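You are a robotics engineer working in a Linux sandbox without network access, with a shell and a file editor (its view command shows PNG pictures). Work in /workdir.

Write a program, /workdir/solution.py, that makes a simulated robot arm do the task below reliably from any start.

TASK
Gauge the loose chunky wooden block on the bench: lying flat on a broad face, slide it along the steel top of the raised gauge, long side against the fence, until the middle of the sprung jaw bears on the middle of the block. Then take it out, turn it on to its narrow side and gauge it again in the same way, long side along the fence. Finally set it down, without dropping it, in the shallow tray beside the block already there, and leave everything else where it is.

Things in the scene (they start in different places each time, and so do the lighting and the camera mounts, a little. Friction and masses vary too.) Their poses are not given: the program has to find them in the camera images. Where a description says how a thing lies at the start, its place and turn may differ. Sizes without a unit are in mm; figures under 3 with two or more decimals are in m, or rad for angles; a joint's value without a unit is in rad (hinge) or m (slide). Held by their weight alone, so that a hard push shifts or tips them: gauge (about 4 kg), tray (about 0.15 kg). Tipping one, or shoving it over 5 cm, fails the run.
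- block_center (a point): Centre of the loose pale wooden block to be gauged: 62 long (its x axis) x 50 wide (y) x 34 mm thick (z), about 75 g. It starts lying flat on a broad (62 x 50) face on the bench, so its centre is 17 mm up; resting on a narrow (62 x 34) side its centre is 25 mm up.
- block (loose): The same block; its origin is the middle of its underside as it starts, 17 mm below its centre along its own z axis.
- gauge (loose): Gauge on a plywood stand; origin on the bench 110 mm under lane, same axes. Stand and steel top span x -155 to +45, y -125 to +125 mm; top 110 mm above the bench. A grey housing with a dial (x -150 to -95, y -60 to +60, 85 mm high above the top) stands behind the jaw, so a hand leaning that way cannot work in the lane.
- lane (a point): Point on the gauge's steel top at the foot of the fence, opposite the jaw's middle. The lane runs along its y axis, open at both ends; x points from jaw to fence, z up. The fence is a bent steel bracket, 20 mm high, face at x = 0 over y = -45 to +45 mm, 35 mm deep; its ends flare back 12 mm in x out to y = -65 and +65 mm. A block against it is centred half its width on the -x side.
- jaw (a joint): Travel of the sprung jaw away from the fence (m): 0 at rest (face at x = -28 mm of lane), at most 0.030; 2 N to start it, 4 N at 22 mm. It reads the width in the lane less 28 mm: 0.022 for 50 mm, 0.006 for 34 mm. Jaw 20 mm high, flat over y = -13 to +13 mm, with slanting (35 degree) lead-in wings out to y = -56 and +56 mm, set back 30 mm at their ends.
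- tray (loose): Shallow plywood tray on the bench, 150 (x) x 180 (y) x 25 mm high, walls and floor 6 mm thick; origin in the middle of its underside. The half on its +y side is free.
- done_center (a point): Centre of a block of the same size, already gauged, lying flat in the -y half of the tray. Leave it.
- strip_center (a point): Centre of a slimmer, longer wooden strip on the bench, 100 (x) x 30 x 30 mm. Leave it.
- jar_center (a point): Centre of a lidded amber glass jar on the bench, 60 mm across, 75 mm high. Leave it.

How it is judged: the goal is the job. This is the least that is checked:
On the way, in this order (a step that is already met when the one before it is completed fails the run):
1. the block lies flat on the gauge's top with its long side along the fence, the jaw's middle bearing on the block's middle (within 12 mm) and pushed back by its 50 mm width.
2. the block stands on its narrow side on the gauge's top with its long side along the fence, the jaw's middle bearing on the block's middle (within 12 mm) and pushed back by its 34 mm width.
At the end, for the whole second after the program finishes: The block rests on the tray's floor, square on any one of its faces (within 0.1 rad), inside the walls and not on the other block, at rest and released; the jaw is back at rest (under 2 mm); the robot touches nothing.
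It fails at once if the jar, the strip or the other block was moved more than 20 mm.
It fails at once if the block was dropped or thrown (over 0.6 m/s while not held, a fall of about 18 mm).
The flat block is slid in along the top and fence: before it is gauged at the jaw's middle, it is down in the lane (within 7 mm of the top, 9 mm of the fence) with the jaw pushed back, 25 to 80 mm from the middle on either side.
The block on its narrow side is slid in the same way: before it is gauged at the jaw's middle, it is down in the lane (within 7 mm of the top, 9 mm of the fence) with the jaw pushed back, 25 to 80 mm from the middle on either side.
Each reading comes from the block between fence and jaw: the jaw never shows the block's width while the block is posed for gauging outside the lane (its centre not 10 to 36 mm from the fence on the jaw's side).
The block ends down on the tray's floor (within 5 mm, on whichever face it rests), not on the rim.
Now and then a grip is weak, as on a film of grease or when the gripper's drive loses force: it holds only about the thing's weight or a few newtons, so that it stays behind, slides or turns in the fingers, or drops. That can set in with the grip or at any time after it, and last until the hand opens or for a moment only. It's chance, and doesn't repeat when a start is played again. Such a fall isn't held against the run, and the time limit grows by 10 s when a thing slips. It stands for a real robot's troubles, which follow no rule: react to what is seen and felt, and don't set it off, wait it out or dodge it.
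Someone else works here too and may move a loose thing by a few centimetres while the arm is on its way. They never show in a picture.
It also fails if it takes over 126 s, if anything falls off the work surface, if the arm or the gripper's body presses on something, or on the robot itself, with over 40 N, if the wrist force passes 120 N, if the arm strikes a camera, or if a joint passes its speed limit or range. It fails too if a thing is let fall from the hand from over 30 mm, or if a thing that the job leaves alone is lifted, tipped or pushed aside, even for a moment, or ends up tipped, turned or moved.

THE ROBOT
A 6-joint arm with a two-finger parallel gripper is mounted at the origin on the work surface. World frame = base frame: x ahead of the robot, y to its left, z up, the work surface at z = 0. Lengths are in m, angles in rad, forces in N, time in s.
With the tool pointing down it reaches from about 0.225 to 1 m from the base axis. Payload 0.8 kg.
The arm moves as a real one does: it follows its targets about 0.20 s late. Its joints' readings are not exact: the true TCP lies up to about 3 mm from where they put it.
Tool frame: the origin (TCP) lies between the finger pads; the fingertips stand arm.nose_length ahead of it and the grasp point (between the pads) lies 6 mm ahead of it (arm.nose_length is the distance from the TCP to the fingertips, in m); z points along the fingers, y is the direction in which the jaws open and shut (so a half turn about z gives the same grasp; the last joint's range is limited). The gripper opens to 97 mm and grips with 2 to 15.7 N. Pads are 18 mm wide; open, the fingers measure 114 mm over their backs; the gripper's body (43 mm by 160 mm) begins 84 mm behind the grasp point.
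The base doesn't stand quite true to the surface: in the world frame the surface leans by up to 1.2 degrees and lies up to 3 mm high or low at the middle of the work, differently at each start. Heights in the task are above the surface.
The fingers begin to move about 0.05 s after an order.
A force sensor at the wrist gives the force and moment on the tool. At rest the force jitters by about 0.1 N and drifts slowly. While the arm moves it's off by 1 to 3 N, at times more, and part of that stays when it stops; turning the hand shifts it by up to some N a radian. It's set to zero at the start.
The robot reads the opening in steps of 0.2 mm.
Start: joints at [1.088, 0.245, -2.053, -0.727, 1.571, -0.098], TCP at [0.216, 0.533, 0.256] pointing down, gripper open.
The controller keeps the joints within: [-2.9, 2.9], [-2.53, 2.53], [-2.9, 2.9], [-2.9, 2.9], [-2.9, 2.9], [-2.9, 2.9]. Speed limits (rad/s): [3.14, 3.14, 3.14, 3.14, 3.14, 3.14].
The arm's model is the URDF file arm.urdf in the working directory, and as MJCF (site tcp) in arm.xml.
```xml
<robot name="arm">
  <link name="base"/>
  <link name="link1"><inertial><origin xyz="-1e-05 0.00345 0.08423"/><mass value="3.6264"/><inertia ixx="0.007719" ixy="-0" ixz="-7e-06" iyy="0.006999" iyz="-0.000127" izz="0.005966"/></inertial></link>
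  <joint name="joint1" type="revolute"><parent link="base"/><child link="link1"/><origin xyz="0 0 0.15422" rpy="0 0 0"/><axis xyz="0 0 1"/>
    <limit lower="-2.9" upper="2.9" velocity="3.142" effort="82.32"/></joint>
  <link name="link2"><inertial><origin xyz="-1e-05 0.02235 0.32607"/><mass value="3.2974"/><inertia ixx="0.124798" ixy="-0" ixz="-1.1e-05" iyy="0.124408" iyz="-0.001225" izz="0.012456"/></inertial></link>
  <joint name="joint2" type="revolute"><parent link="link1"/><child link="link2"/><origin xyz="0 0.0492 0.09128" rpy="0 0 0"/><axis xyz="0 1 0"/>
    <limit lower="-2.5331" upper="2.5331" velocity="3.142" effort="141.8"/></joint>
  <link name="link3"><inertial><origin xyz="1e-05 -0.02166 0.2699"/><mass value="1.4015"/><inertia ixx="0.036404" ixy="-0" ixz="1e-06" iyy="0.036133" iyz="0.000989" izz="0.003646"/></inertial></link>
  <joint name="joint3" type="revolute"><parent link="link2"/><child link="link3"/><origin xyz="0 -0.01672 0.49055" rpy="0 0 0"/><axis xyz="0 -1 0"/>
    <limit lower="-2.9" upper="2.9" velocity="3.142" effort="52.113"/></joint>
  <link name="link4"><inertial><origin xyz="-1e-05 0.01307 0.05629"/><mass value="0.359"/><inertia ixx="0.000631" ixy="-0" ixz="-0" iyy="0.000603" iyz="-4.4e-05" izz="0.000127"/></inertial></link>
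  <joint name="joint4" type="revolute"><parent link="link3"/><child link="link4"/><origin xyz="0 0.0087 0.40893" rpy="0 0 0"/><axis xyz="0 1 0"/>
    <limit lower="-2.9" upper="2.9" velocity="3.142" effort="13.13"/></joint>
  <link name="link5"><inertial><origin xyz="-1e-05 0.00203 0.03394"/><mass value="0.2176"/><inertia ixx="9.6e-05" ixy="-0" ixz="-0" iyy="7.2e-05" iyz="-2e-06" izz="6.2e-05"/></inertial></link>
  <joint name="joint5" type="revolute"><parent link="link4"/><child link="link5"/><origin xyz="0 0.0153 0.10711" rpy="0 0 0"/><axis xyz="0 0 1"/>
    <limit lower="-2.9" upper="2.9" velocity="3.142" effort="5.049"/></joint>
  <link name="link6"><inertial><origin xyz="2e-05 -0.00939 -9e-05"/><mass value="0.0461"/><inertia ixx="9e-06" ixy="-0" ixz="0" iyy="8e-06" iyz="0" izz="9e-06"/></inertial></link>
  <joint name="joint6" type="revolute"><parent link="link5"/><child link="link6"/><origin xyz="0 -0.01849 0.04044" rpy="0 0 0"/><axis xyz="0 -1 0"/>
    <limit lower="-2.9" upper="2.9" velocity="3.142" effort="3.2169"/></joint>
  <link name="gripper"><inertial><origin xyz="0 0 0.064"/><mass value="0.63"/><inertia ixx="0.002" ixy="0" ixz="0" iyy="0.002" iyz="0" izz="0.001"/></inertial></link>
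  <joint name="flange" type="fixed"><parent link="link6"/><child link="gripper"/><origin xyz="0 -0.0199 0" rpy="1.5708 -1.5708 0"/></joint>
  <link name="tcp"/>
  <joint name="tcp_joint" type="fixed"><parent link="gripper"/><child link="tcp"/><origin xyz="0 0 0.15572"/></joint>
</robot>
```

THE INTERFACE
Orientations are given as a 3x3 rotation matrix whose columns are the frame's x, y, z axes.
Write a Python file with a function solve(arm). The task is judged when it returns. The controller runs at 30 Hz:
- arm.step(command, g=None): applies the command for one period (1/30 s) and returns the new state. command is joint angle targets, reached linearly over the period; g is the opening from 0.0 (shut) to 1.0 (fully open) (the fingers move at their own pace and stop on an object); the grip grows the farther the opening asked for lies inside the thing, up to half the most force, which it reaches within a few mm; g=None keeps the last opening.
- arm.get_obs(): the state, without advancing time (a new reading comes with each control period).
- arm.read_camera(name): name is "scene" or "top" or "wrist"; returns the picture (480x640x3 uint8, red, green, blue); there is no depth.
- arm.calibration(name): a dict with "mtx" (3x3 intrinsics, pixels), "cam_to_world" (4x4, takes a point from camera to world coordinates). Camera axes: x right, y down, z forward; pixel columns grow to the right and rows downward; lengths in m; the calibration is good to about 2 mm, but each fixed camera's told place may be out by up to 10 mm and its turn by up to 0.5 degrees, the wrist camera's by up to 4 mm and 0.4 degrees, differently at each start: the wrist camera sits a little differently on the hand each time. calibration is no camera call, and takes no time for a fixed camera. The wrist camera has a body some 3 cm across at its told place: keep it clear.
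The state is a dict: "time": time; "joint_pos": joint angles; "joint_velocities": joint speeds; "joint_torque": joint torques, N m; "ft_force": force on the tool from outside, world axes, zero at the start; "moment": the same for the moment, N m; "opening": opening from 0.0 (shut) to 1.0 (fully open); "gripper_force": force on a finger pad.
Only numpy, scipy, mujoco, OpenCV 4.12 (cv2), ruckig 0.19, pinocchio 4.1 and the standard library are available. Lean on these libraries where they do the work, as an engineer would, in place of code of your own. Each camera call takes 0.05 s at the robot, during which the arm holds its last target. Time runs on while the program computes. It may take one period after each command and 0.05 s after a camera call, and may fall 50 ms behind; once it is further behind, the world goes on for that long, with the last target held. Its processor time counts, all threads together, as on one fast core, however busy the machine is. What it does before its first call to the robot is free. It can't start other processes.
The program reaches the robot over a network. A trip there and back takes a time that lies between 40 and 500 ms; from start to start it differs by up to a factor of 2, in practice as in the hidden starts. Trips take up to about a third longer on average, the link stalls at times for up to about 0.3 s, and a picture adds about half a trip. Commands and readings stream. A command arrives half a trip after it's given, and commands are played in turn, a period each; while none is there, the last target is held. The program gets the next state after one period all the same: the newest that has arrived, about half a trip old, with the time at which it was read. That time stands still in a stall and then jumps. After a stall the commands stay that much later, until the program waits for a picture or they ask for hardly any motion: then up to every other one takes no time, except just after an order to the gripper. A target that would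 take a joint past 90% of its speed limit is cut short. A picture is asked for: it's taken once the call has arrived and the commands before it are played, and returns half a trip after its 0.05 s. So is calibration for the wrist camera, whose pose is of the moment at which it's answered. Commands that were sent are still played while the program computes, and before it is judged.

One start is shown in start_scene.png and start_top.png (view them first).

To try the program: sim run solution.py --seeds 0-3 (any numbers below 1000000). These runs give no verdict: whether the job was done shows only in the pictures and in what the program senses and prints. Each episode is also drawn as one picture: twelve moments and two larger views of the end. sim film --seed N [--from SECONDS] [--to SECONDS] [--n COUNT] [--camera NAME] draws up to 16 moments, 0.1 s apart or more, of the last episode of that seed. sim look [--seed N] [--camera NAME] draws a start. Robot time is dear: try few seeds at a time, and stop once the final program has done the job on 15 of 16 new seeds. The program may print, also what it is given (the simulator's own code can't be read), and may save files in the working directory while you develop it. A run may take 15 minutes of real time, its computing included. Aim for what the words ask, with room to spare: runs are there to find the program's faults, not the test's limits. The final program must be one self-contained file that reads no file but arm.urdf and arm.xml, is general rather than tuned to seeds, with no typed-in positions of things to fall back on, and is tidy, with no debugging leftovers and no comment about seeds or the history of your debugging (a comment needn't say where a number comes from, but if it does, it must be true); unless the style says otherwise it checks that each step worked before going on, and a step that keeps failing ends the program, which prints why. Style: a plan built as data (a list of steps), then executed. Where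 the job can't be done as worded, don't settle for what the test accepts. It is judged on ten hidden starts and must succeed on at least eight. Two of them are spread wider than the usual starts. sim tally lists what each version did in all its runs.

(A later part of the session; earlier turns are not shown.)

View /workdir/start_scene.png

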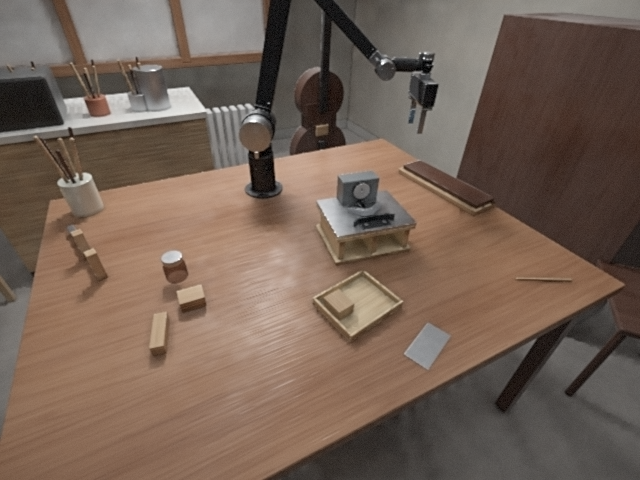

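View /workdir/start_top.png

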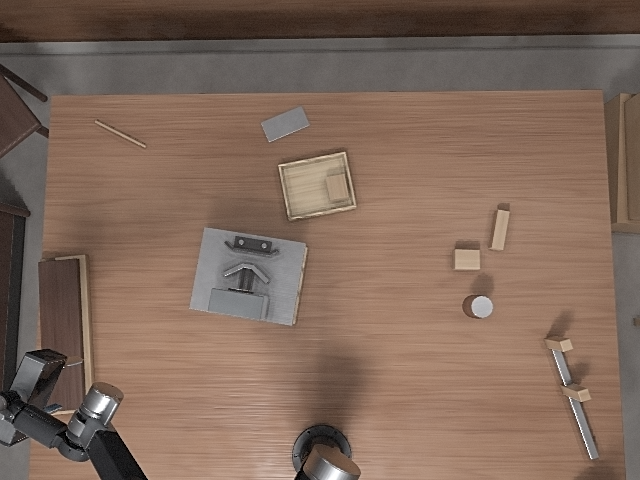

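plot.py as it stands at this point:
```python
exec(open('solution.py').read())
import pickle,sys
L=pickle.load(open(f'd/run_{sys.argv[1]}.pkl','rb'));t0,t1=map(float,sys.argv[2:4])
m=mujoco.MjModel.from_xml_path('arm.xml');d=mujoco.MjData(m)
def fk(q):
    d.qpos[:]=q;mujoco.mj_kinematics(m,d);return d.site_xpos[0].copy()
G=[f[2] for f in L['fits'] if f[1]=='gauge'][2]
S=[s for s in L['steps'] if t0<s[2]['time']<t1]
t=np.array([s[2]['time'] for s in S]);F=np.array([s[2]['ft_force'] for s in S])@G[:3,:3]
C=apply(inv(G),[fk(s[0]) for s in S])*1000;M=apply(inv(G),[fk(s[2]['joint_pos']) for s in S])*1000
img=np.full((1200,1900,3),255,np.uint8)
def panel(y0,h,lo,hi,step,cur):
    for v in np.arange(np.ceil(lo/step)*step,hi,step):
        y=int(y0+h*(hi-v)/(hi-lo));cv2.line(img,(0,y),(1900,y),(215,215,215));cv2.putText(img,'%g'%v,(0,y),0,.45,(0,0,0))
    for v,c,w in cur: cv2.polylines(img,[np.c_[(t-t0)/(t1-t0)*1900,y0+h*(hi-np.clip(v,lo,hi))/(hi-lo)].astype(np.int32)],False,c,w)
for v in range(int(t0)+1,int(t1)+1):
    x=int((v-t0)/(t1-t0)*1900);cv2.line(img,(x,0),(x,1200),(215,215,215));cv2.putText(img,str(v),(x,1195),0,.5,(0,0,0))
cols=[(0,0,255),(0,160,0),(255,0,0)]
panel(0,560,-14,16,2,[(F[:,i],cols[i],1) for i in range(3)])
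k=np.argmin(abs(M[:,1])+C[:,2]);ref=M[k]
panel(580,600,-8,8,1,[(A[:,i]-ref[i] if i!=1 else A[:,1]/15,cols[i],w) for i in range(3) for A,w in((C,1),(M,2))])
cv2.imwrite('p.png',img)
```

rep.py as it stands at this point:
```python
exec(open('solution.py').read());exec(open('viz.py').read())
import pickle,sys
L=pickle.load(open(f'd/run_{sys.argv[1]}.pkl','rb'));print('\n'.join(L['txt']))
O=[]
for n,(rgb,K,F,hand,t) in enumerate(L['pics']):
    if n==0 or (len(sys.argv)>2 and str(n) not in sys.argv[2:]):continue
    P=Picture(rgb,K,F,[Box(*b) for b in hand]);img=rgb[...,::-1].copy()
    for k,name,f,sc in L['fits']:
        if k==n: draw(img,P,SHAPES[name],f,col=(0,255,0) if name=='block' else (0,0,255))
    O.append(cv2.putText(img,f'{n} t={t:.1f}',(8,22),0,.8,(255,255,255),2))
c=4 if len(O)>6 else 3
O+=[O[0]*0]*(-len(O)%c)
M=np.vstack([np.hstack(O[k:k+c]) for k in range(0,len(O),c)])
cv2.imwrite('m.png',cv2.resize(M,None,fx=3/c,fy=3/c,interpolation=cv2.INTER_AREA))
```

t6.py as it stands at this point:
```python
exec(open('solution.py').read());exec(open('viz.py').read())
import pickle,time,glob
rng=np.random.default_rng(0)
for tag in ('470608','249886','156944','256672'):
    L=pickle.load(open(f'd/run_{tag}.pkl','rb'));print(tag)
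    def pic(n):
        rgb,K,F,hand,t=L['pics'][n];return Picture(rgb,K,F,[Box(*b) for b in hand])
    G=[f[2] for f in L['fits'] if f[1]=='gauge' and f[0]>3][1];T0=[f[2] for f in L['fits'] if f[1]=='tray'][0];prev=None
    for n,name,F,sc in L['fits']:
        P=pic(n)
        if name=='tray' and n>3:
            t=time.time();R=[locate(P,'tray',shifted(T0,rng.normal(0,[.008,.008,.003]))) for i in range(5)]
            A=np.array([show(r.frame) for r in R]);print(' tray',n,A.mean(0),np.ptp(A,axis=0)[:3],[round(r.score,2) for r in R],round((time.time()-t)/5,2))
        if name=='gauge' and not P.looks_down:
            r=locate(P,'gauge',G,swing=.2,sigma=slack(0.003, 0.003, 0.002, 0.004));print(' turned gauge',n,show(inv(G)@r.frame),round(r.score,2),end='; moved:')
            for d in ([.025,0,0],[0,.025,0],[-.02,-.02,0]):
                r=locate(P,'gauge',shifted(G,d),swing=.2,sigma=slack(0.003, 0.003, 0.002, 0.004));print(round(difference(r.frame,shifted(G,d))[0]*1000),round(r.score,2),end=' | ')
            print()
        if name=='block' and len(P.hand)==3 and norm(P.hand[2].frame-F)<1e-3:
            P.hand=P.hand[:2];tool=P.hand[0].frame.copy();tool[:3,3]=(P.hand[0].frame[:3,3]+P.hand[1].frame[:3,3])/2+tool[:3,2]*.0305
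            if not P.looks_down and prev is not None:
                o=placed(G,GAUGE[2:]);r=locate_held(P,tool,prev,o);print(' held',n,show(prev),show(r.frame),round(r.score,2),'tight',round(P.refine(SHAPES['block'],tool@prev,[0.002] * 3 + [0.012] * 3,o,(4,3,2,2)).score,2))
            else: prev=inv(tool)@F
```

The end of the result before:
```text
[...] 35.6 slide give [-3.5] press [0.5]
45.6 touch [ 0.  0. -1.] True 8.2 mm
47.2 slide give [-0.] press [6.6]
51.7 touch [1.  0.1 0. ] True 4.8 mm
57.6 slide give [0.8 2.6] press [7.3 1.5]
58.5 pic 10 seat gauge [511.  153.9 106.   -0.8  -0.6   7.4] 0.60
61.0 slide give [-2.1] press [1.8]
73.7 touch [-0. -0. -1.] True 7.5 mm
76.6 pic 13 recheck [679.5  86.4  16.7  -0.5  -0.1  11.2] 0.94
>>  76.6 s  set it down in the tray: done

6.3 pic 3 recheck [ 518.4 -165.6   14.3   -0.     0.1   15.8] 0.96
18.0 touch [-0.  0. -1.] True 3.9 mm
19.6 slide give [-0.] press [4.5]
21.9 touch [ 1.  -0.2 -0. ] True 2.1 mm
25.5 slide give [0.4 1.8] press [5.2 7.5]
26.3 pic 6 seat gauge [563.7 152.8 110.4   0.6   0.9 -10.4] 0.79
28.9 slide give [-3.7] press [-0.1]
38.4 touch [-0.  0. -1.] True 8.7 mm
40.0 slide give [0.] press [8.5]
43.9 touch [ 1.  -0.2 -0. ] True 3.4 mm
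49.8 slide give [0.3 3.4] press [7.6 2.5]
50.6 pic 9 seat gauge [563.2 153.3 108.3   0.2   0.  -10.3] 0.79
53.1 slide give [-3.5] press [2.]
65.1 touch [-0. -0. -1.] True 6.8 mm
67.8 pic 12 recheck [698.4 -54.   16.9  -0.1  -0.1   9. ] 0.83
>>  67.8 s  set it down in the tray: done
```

```bash
cd /workdir; python plot.py 795076 36 54; cp p.png p0.png; python plot.py 832299 22 36; python -c "
import cv2,numpy as np
cv2.imwrite('p.png',np.vstack([cv2.resize(cv2.imread(f),(1900,1000),interpolation=cv2.INTER_AREA) for f in ('p0.png','p.png')]))"; python rep.py 832299 | sed -n 10,32p; cp m.png m0.png; python rep.py 831155 10 11 12 13 | tail -12
```

View /workdir/p.png

View /workdir/m0.png

View /workdir/m.png

```text
0.0 grasp (array([ 486. , -432.7,   27.4,  180. ,  -20. ,   41. ]), np.float64(0.062), np.float64(20.0)) cpu 0.02
4.8 pic 2 jar [ 553.4 -279.3    0.3    0.    -0.   -84.4] 0.99
4.8 pic 2 block [ 484.  -431.    18.9   -0.     0.   131.8] 1.27
4.8 grasp (array([ 478.4, -436.1,   29.6,  180. ,  -20. ,   41.8]), np.float64(0.062), np.float64(20.0)) cpu 0.02
7.4 pic 3 block [ 463.5 -440.8   16.1   -0.3   -0.2  -48.1] 1.14
7.4 pic 3 recheck [ 463.5 -440.8   16.1   -0.3   -0.2  -48.1] 0.89
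7.4 grasp (array([ 469.1, -435.7,   26.7, -179.8,  -20.3, -138.2]), np.float64(0.062), np.float64(20.0)) cpu 0.02
12.4 pic 4 recheck [ 463.5 -441.    15.9   -0.5   -0.3  -48. ] 0.88
>>  15.2 s  pick up the block: done
18.9 pic 5 held [   4.5    0.2   10.3 -160.     0.1  -90. ] 0.82
18.9 pic 5 gauge [510.5 153.8 109.5  -0.   -1.1   7.6] 0.80
20.8 pic 6 held [   4.3    0.2   10.2 -160.     0.1  -90. ] 0.94
20.8 pic 6 gauge [511.1 152.7 106.5  -0.1  -1.    7.4] 0.65
24.0 touch [ 0.  0. -1.] True 1.4 mm
25.6 slide give [0.] press [6.6]
28.5 touch [1.  0.1 0. ] True 2.0 mm
32.1 slide give [1.3 2.9] press [6.6 3.5]
33.1 pic 7 held [   5.1    0.3    9.6 -160.     0.1  -90. ] 0.88
33.1 pic 7 seat gauge [511.1 150.5 103.2  -0.3  -0.6   7.6] 0.71
>> gauged across 50 mm, seen [-0.2  1.9  4.6] mm and 0.007 rad from its seat
>>  33.1 s  gauge it lying flat: done
35.6 slide give [-3.5] press [0.5]
>>  36.2 s  take it out: done
54.1 slide give [-3.3] press [0.5]
>>  54.6 s  take it out again: done
59.3 pic 11 held [  0.    0.5  12.3 161.9   0.2  90.4] 0.76
59.3 pic 11 tray [604.9 -80.4  -0.2   0.   -0.1  -4.4] 0.90
59.3 pic 11 block [ 585.5 -128.    24.3    0.     0.1   -8.2] 0.99
59.3 pic 11 block [595.1 -14.3  20.7   0.   -0.   -4.3] 0.71
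62.1 pic 12 held [ -1.    0.8  10.8 151.6   0.3  90.5] 0.70
>> the block has moved 2 mm and turned 0.18 rad in the fingers
62.1 pic 12 tray [601.  -76.5   5.7  -0.   -0.   -4.2] 0.85
65.9 touch [-0. -0. -1.] True 4.7 mm
68.7 pic 13 recheck [610.  -42.4  20.    0.1   0.3 175.7] 0.89
>>  68.7 s  set it down in the tray: done
```

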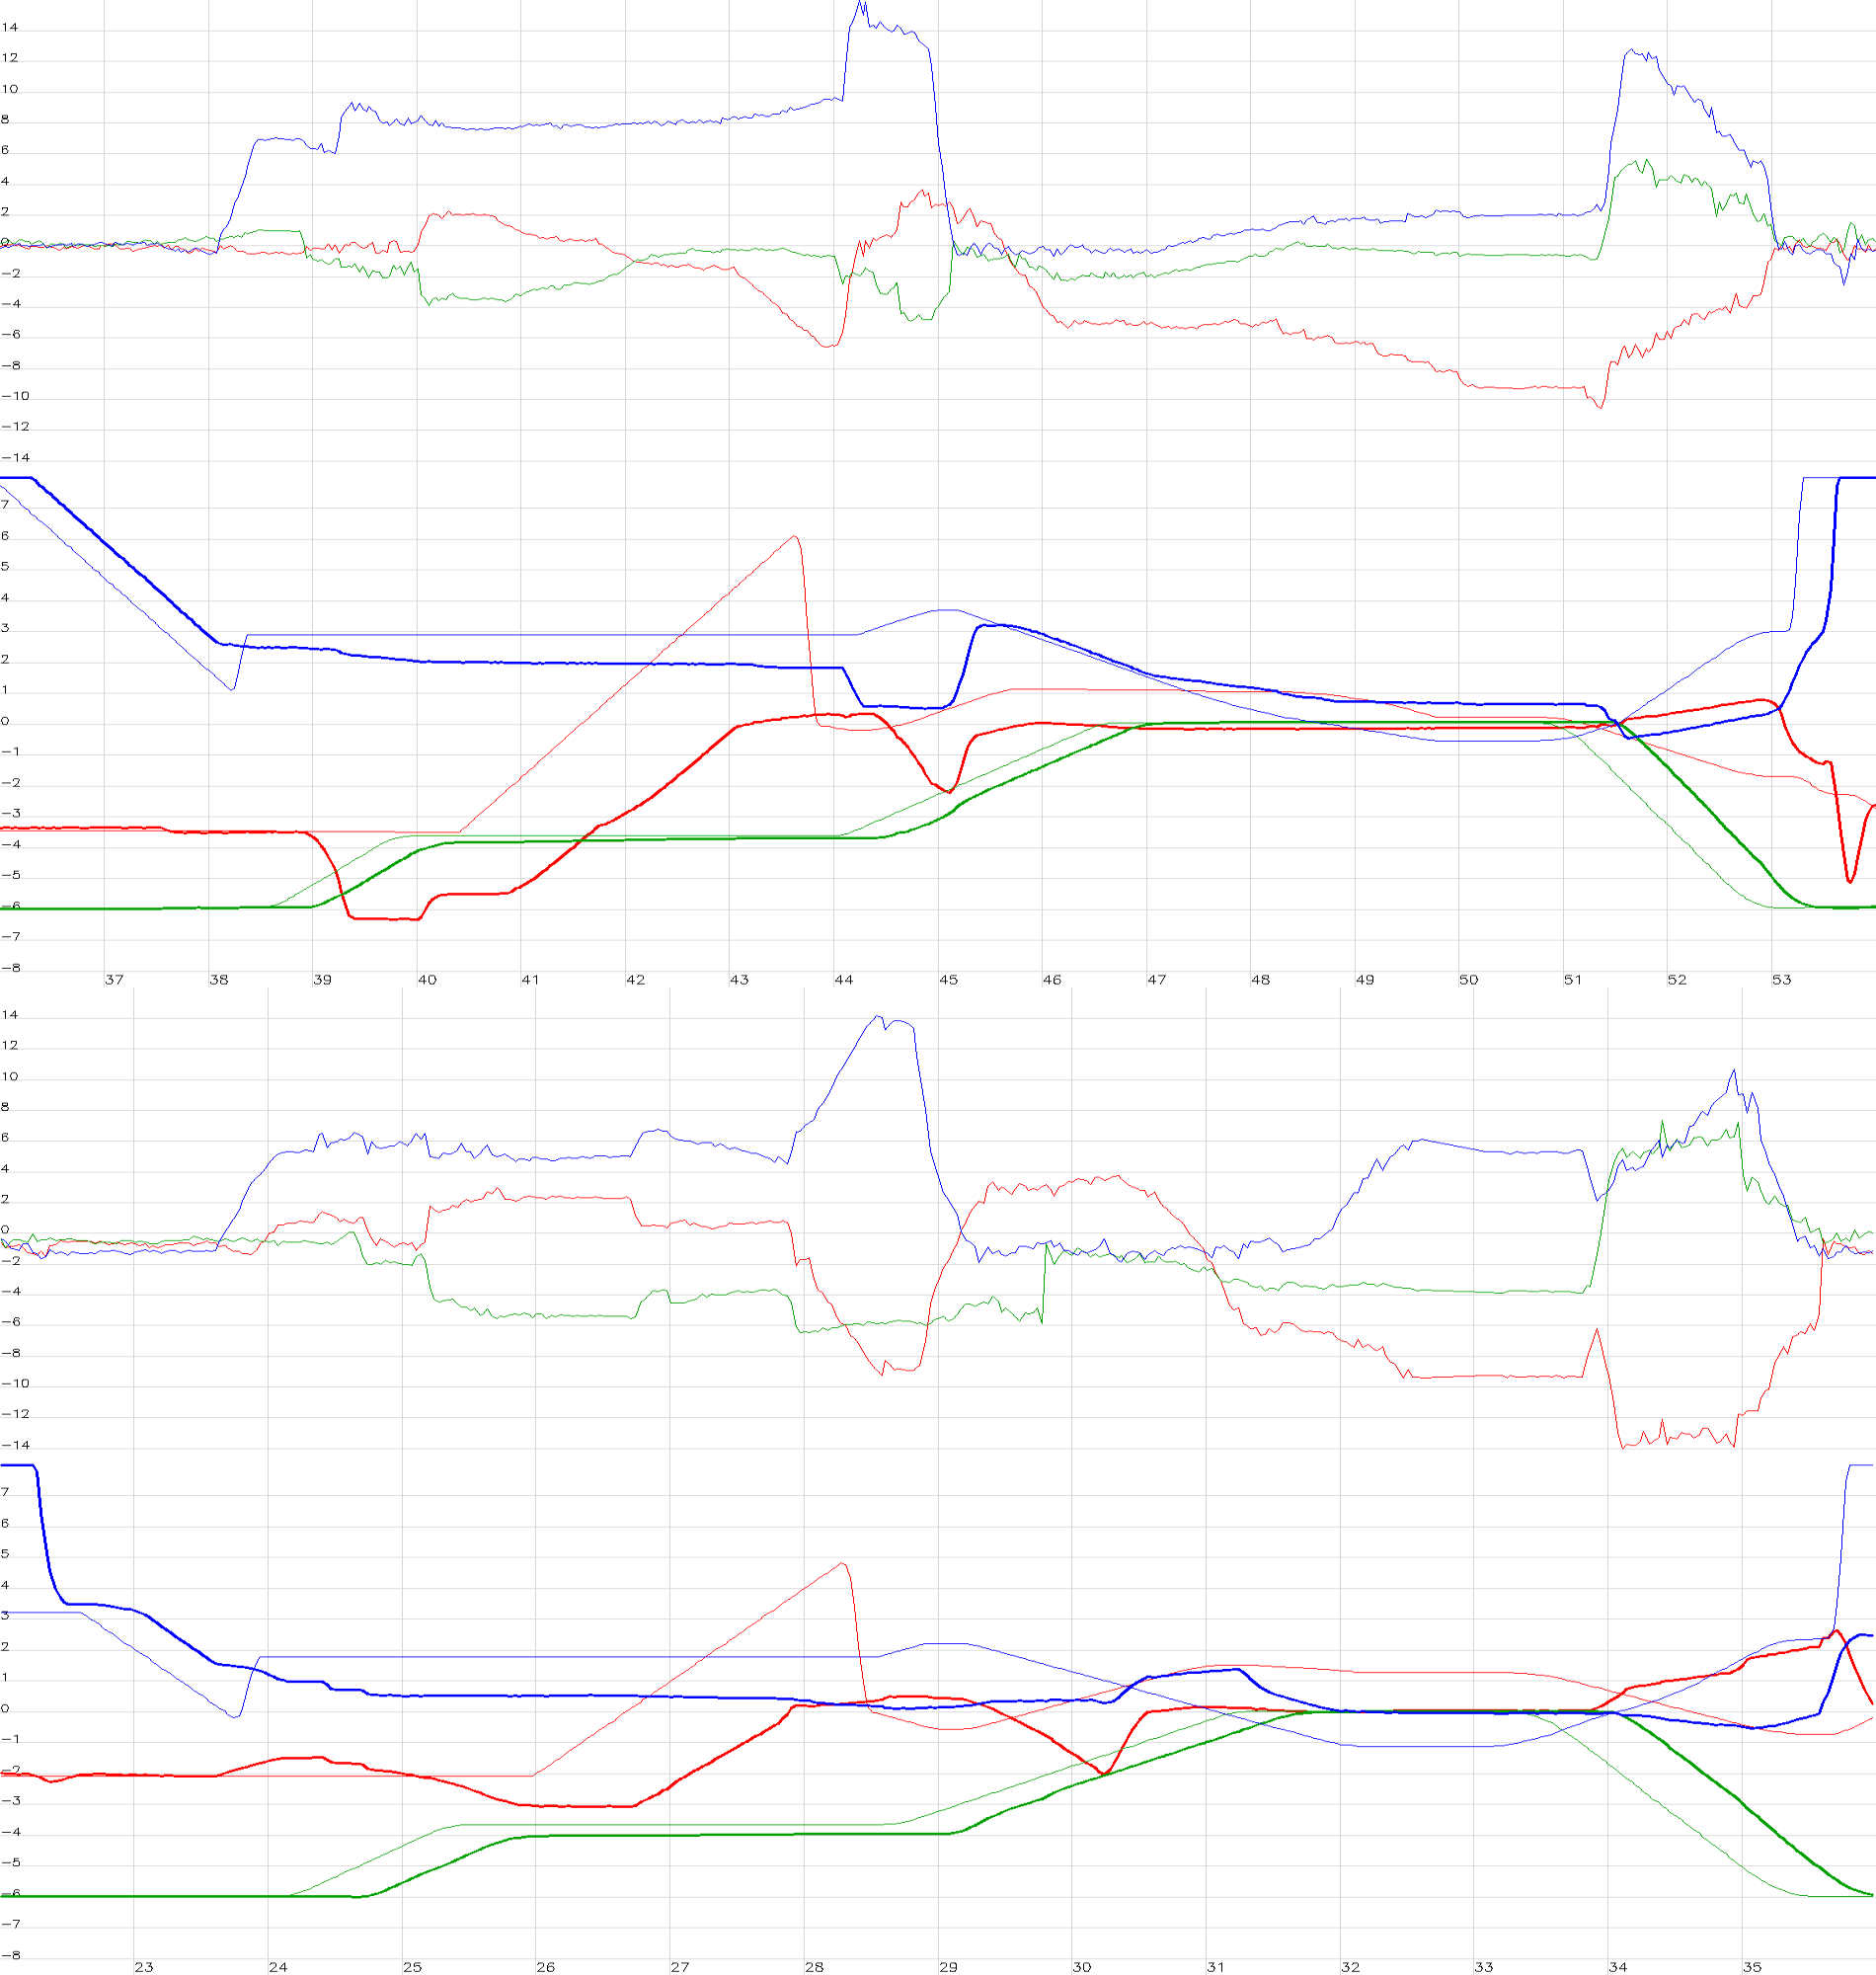

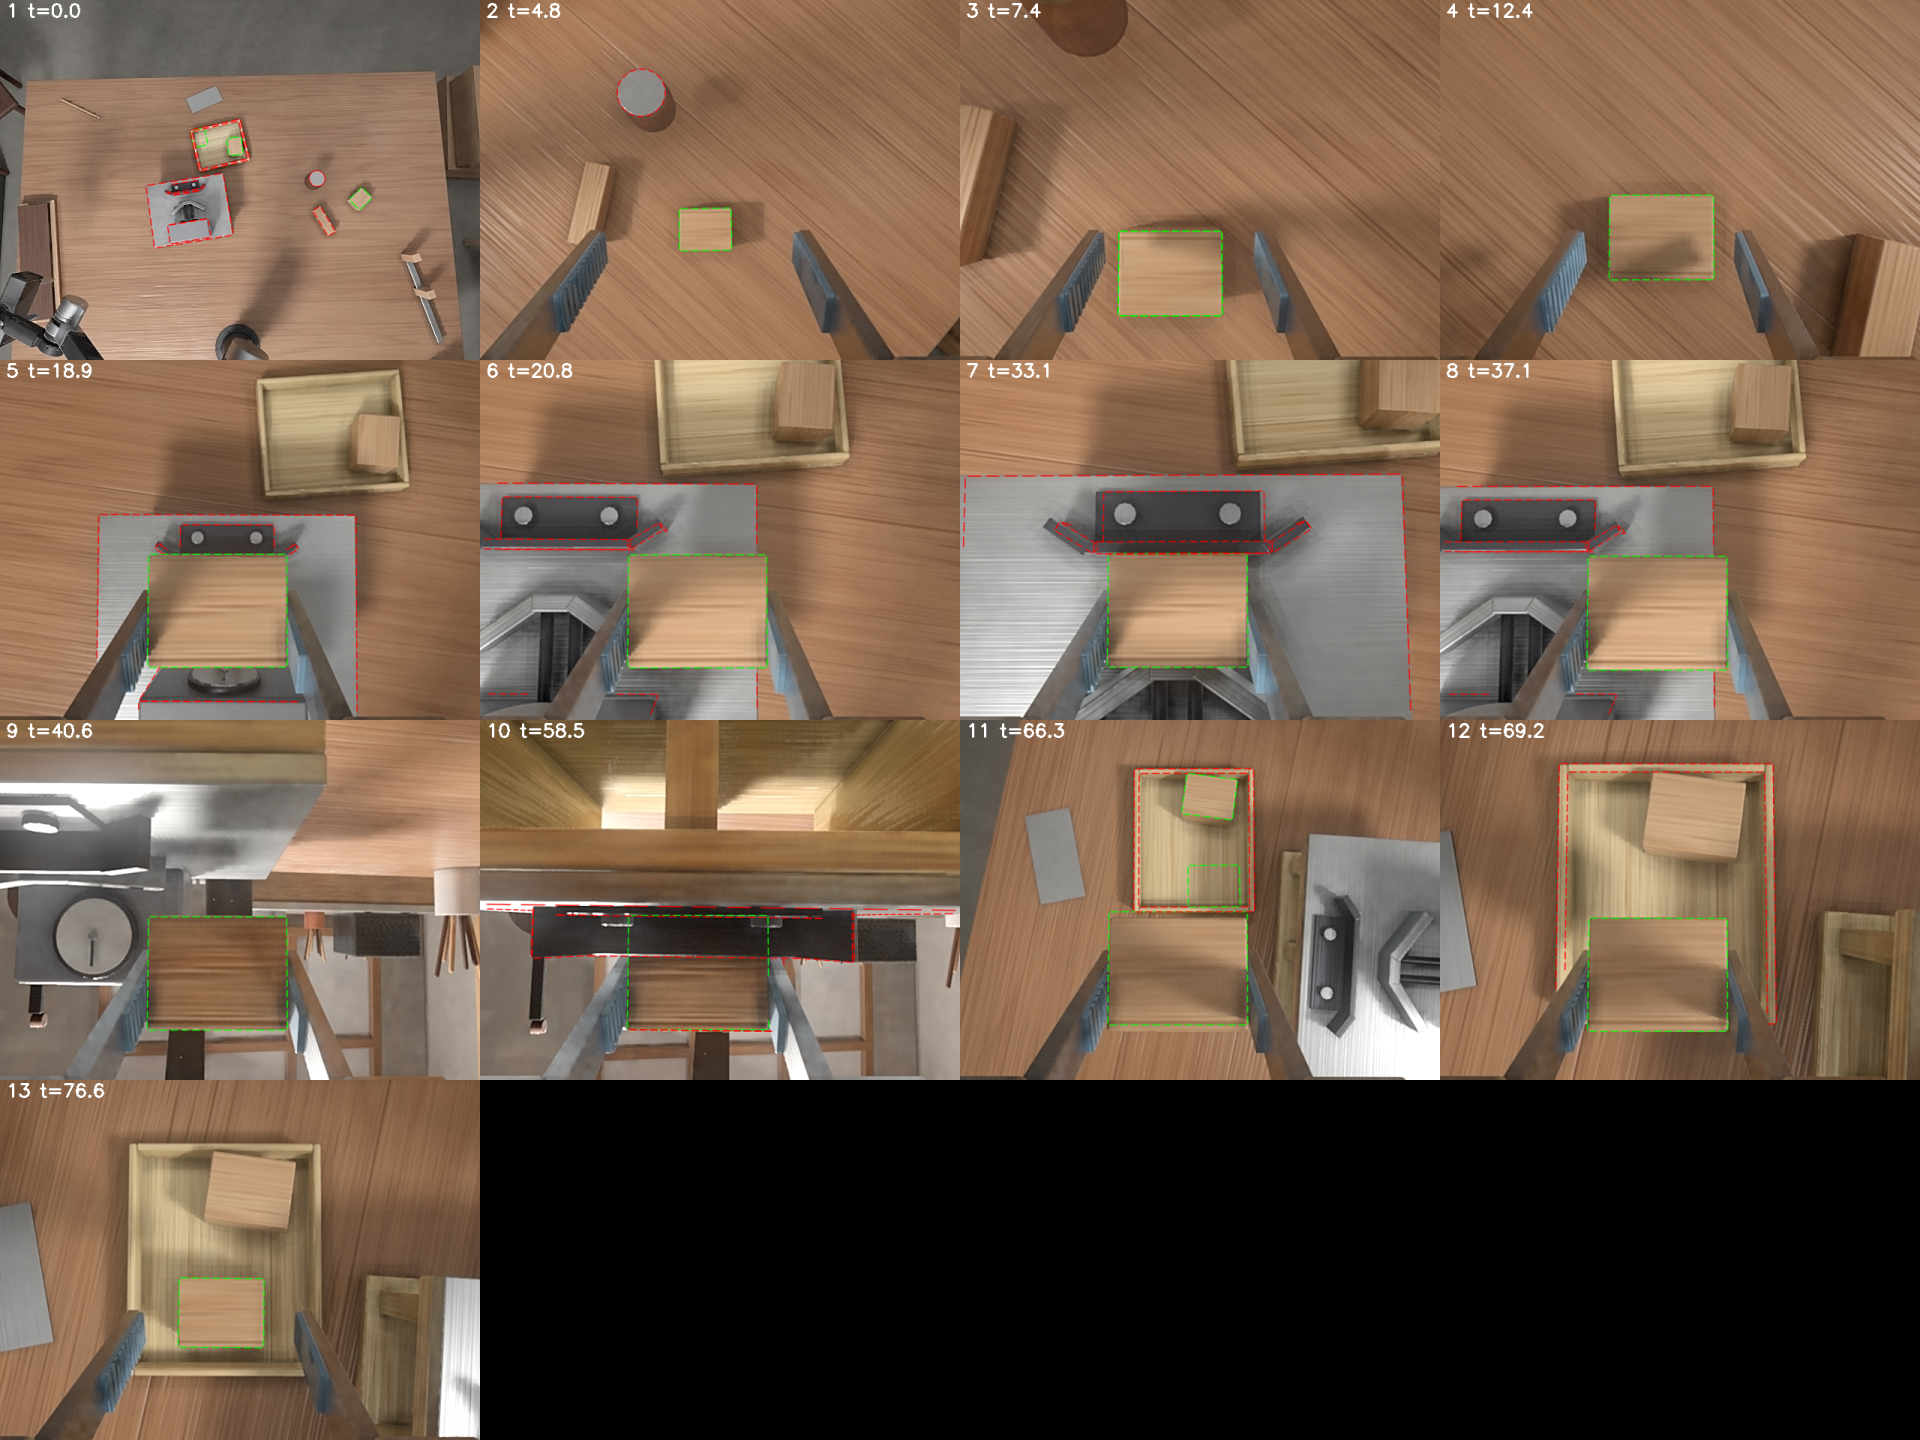

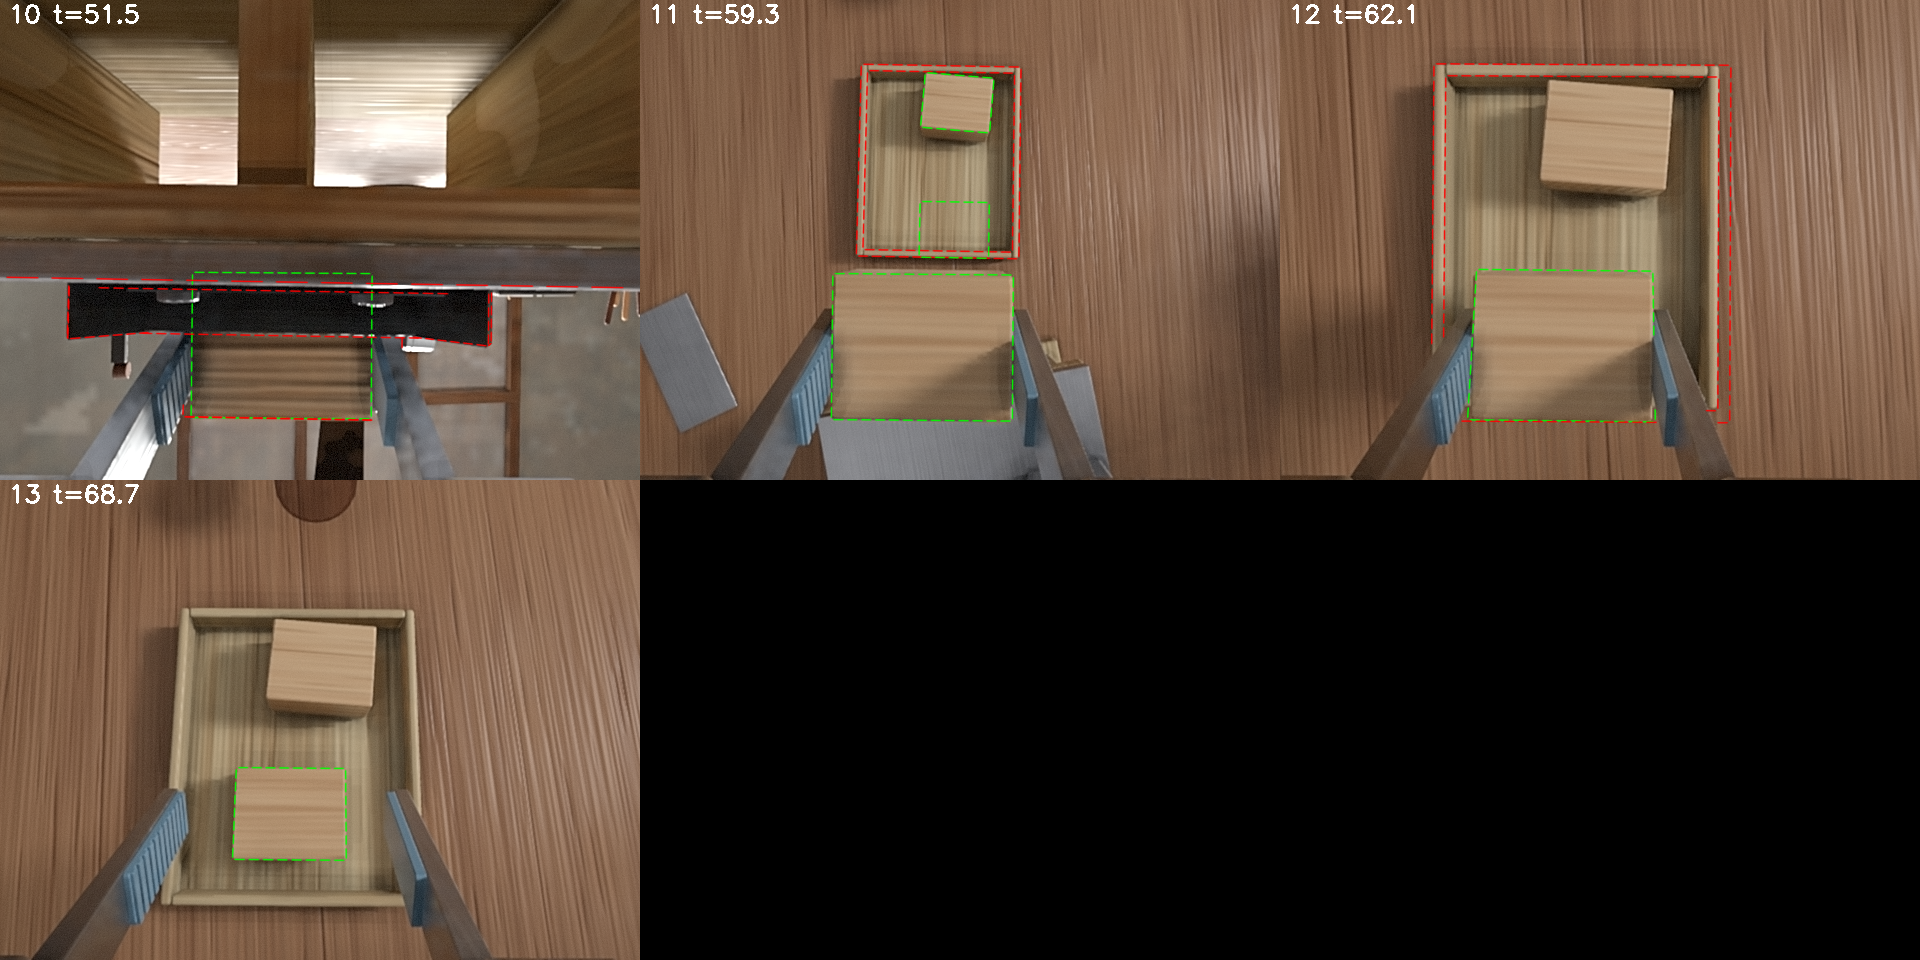

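```bash
cd /workdir; cat > t8.py <<'E'
exec(open('solution.py').read());exec(open('viz.py').read())
import pickle
def pic(L,n):
    rgb,K,F,hand,t=L['pics'][n];return Picture(rgb,K,F,[Box(*b) for b in hand]),cv2.resize(rgb[...,::-1],None,fx=3,fy=3,interpolation=cv2.INTER_CUBIC)
O=[]
for tag in ('832299','795972','831155','775069','795076'):
    L=pickle.load(open(f'd/run_{tag}.pkl','rb'));Gs=[f for f in L['fits'] if f[1]=='gauge' and f[0]>3]
    for n,_,F,sc in Gs[:4]:
        P,img=pic(L,n);r=P.refine(SHAPES['gauge'],Gs[0][2],slack(.003,.002,.002,.004));print(tag,n,show(F),'%.2f'%sc,'from wide',show(r.frame),'%.2f'%r.score)
        if tag=='832299' and n in(6,7): draw(img,P,SHAPES['gauge'],r.frame,s=3,col=(0,0,255));O.append(img[400:1100])
cv2.imwrite('m.png',np.vstack(O))
class A:
    def get_obs(s): return L['steps'][0][2]
L=pickle.load(open('d/run_832299.pkl','rb'))
j=Job(A());j.mount=L['pics'][0][2]
for n,name,F,sc in L['fits']:
    if n<=3:
        if name=='block':j.block=F
        else:j.things[name]=F
g0=gap
def gap(a,b):
    r=g0(a,b);print(sys._getframe(1).f_code.co_name,'%.1f'%(r*1000),end='; ');return r
import sys
g=j.choose_grasp((FLAT,NARROW));print(show(g.tool),j.robot.inverse(g.tool))
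E
python t8.py
```

View /workdir/m.png

```text
832299 5 [510.5 153.8 109.5  -0.   -1.1   7.6] 0.80 from wide [510.6 153.8 109.5  -0.   -1.2   7.6] 0.79
832299 6 [511.1 152.7 106.5  -0.1  -1.    7.4] 0.65 from wide [511.1 152.7 106.4  -0.   -1.1   7.4] 0.64
832299 7 [511.1 150.5 103.2  -0.3  -0.6   7.6] 0.71 from wide [510.7 152.6 106.6  -0.1  -1.    8.1] 0.51
832299 8 [512.  153.3 107.8  -0.1  -1.    7.4] 0.61 from wide [512.  153.4 107.7  -0.   -1.1   7.4] 0.58
795972 4 [522.1 324.7 113.9   1.3  -0.3  -8. ] 0.77 from wide [522.1 324.6 113.9   1.3  -0.3  -8. ] 0.76
795972 5 [523.  322.9 112.8   1.3  -0.3  -8.2] 0.73 from wide [523.  322.9 113.1   1.3  -0.3  -8.1] 0.73
795972 6 [522.  324.  115.2   1.1  -0.3  -8.1] 0.77 from wide [522.  324.  115.4   1.3  -0.2  -8. ] 0.76
795972 7 [523.3 324.2 115.9   1.3  -0.2  -8.1] 0.72 from wide [523.4 324.2 115.8   1.3  -0.2  -8.1] 0.70
831155 5 [639.4 240.5 106.8  -0.4   0.6   7.6] 0.75 from wide [639.4 240.5 106.9  -0.4   0.6   7.6] 0.76
831155 6 [639.8 239.2 103.7  -0.4   0.5   7.6] 0.77 from wide [639.6 239.2 105.6  -0.4   0.6   7.5] 0.73
831155 7 [638.3 239.6 106.6  -0.5   0.6   7.5] 0.73 from wide [638.2 239.6 106.8  -0.4   0.6   7.5] 0.70
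831155 8 [640.5 239.6 104.9  -0.4   0.5   7.6] 0.74 from wide [640.2 239.7 106.7  -0.4   0.6   7.5] 0.71
775069 4 [493.2 320.5 107.8  -0.1  -1.    1.9] 0.77 from wide [493.2 320.4 107.8  -0.1  -1.    1.9] 0.77
775069 5 [493.9 318.1 104.6  -0.1  -0.9   1.8] 0.72 from wide [493.5 318.4 107.   -0.1  -0.9   1.8] 0.69
775069 6 [492.7 319.  106.9  -0.1  -1.    1.8] 0.75 from wide [492.6 319.1 106.9  -0.1  -1.    1.8] 0.75
775069 7 [493.5 319.7 107.3   0.2  -0.9   1.9] 0.79 from wide [492.9 317.8 112.3  -0.2  -1.    1.9] 0.70
795076 4 [564.7 153.7 109.6   0.8   0.9 -10.2] 0.78 from wide [564.7 153.7 109.7   0.8   0.9 -10.2] 0.78
795076 5 [564.7 152.5 110.6   0.9   0.8 -10.4] 0.71 from wide [564.7 152.5 110.6   0.8   0.8 -10.4] 0.70
795076 6 [563.7 152.8 110.4   0.6   0.9 -10.4] 0.79 from wide [563.6 152.9 110.8   0.8   0.9 -10.4] 0.78
795076 7 [565.1 152.9 111.9   0.9   0.8 -10.4] 0.66 from wide [565.1 153.  111.6   0.8   0.8 -10.3] 0.64
jaw_beside 402.9; clearance 8.7; clearance 8.6; lane_pose 3.4; clearance 5.0; lane_pose 6.2; clearance 8.6; clearance 8.6; lane_pose 3.4; clearance 5.0; lane_pose 6.2; [ 469.1 -435.7   26.7 -179.8  -20.3 -138.2] [-0.7  0.8 -2.  -1.1  1.2  1.7]
```

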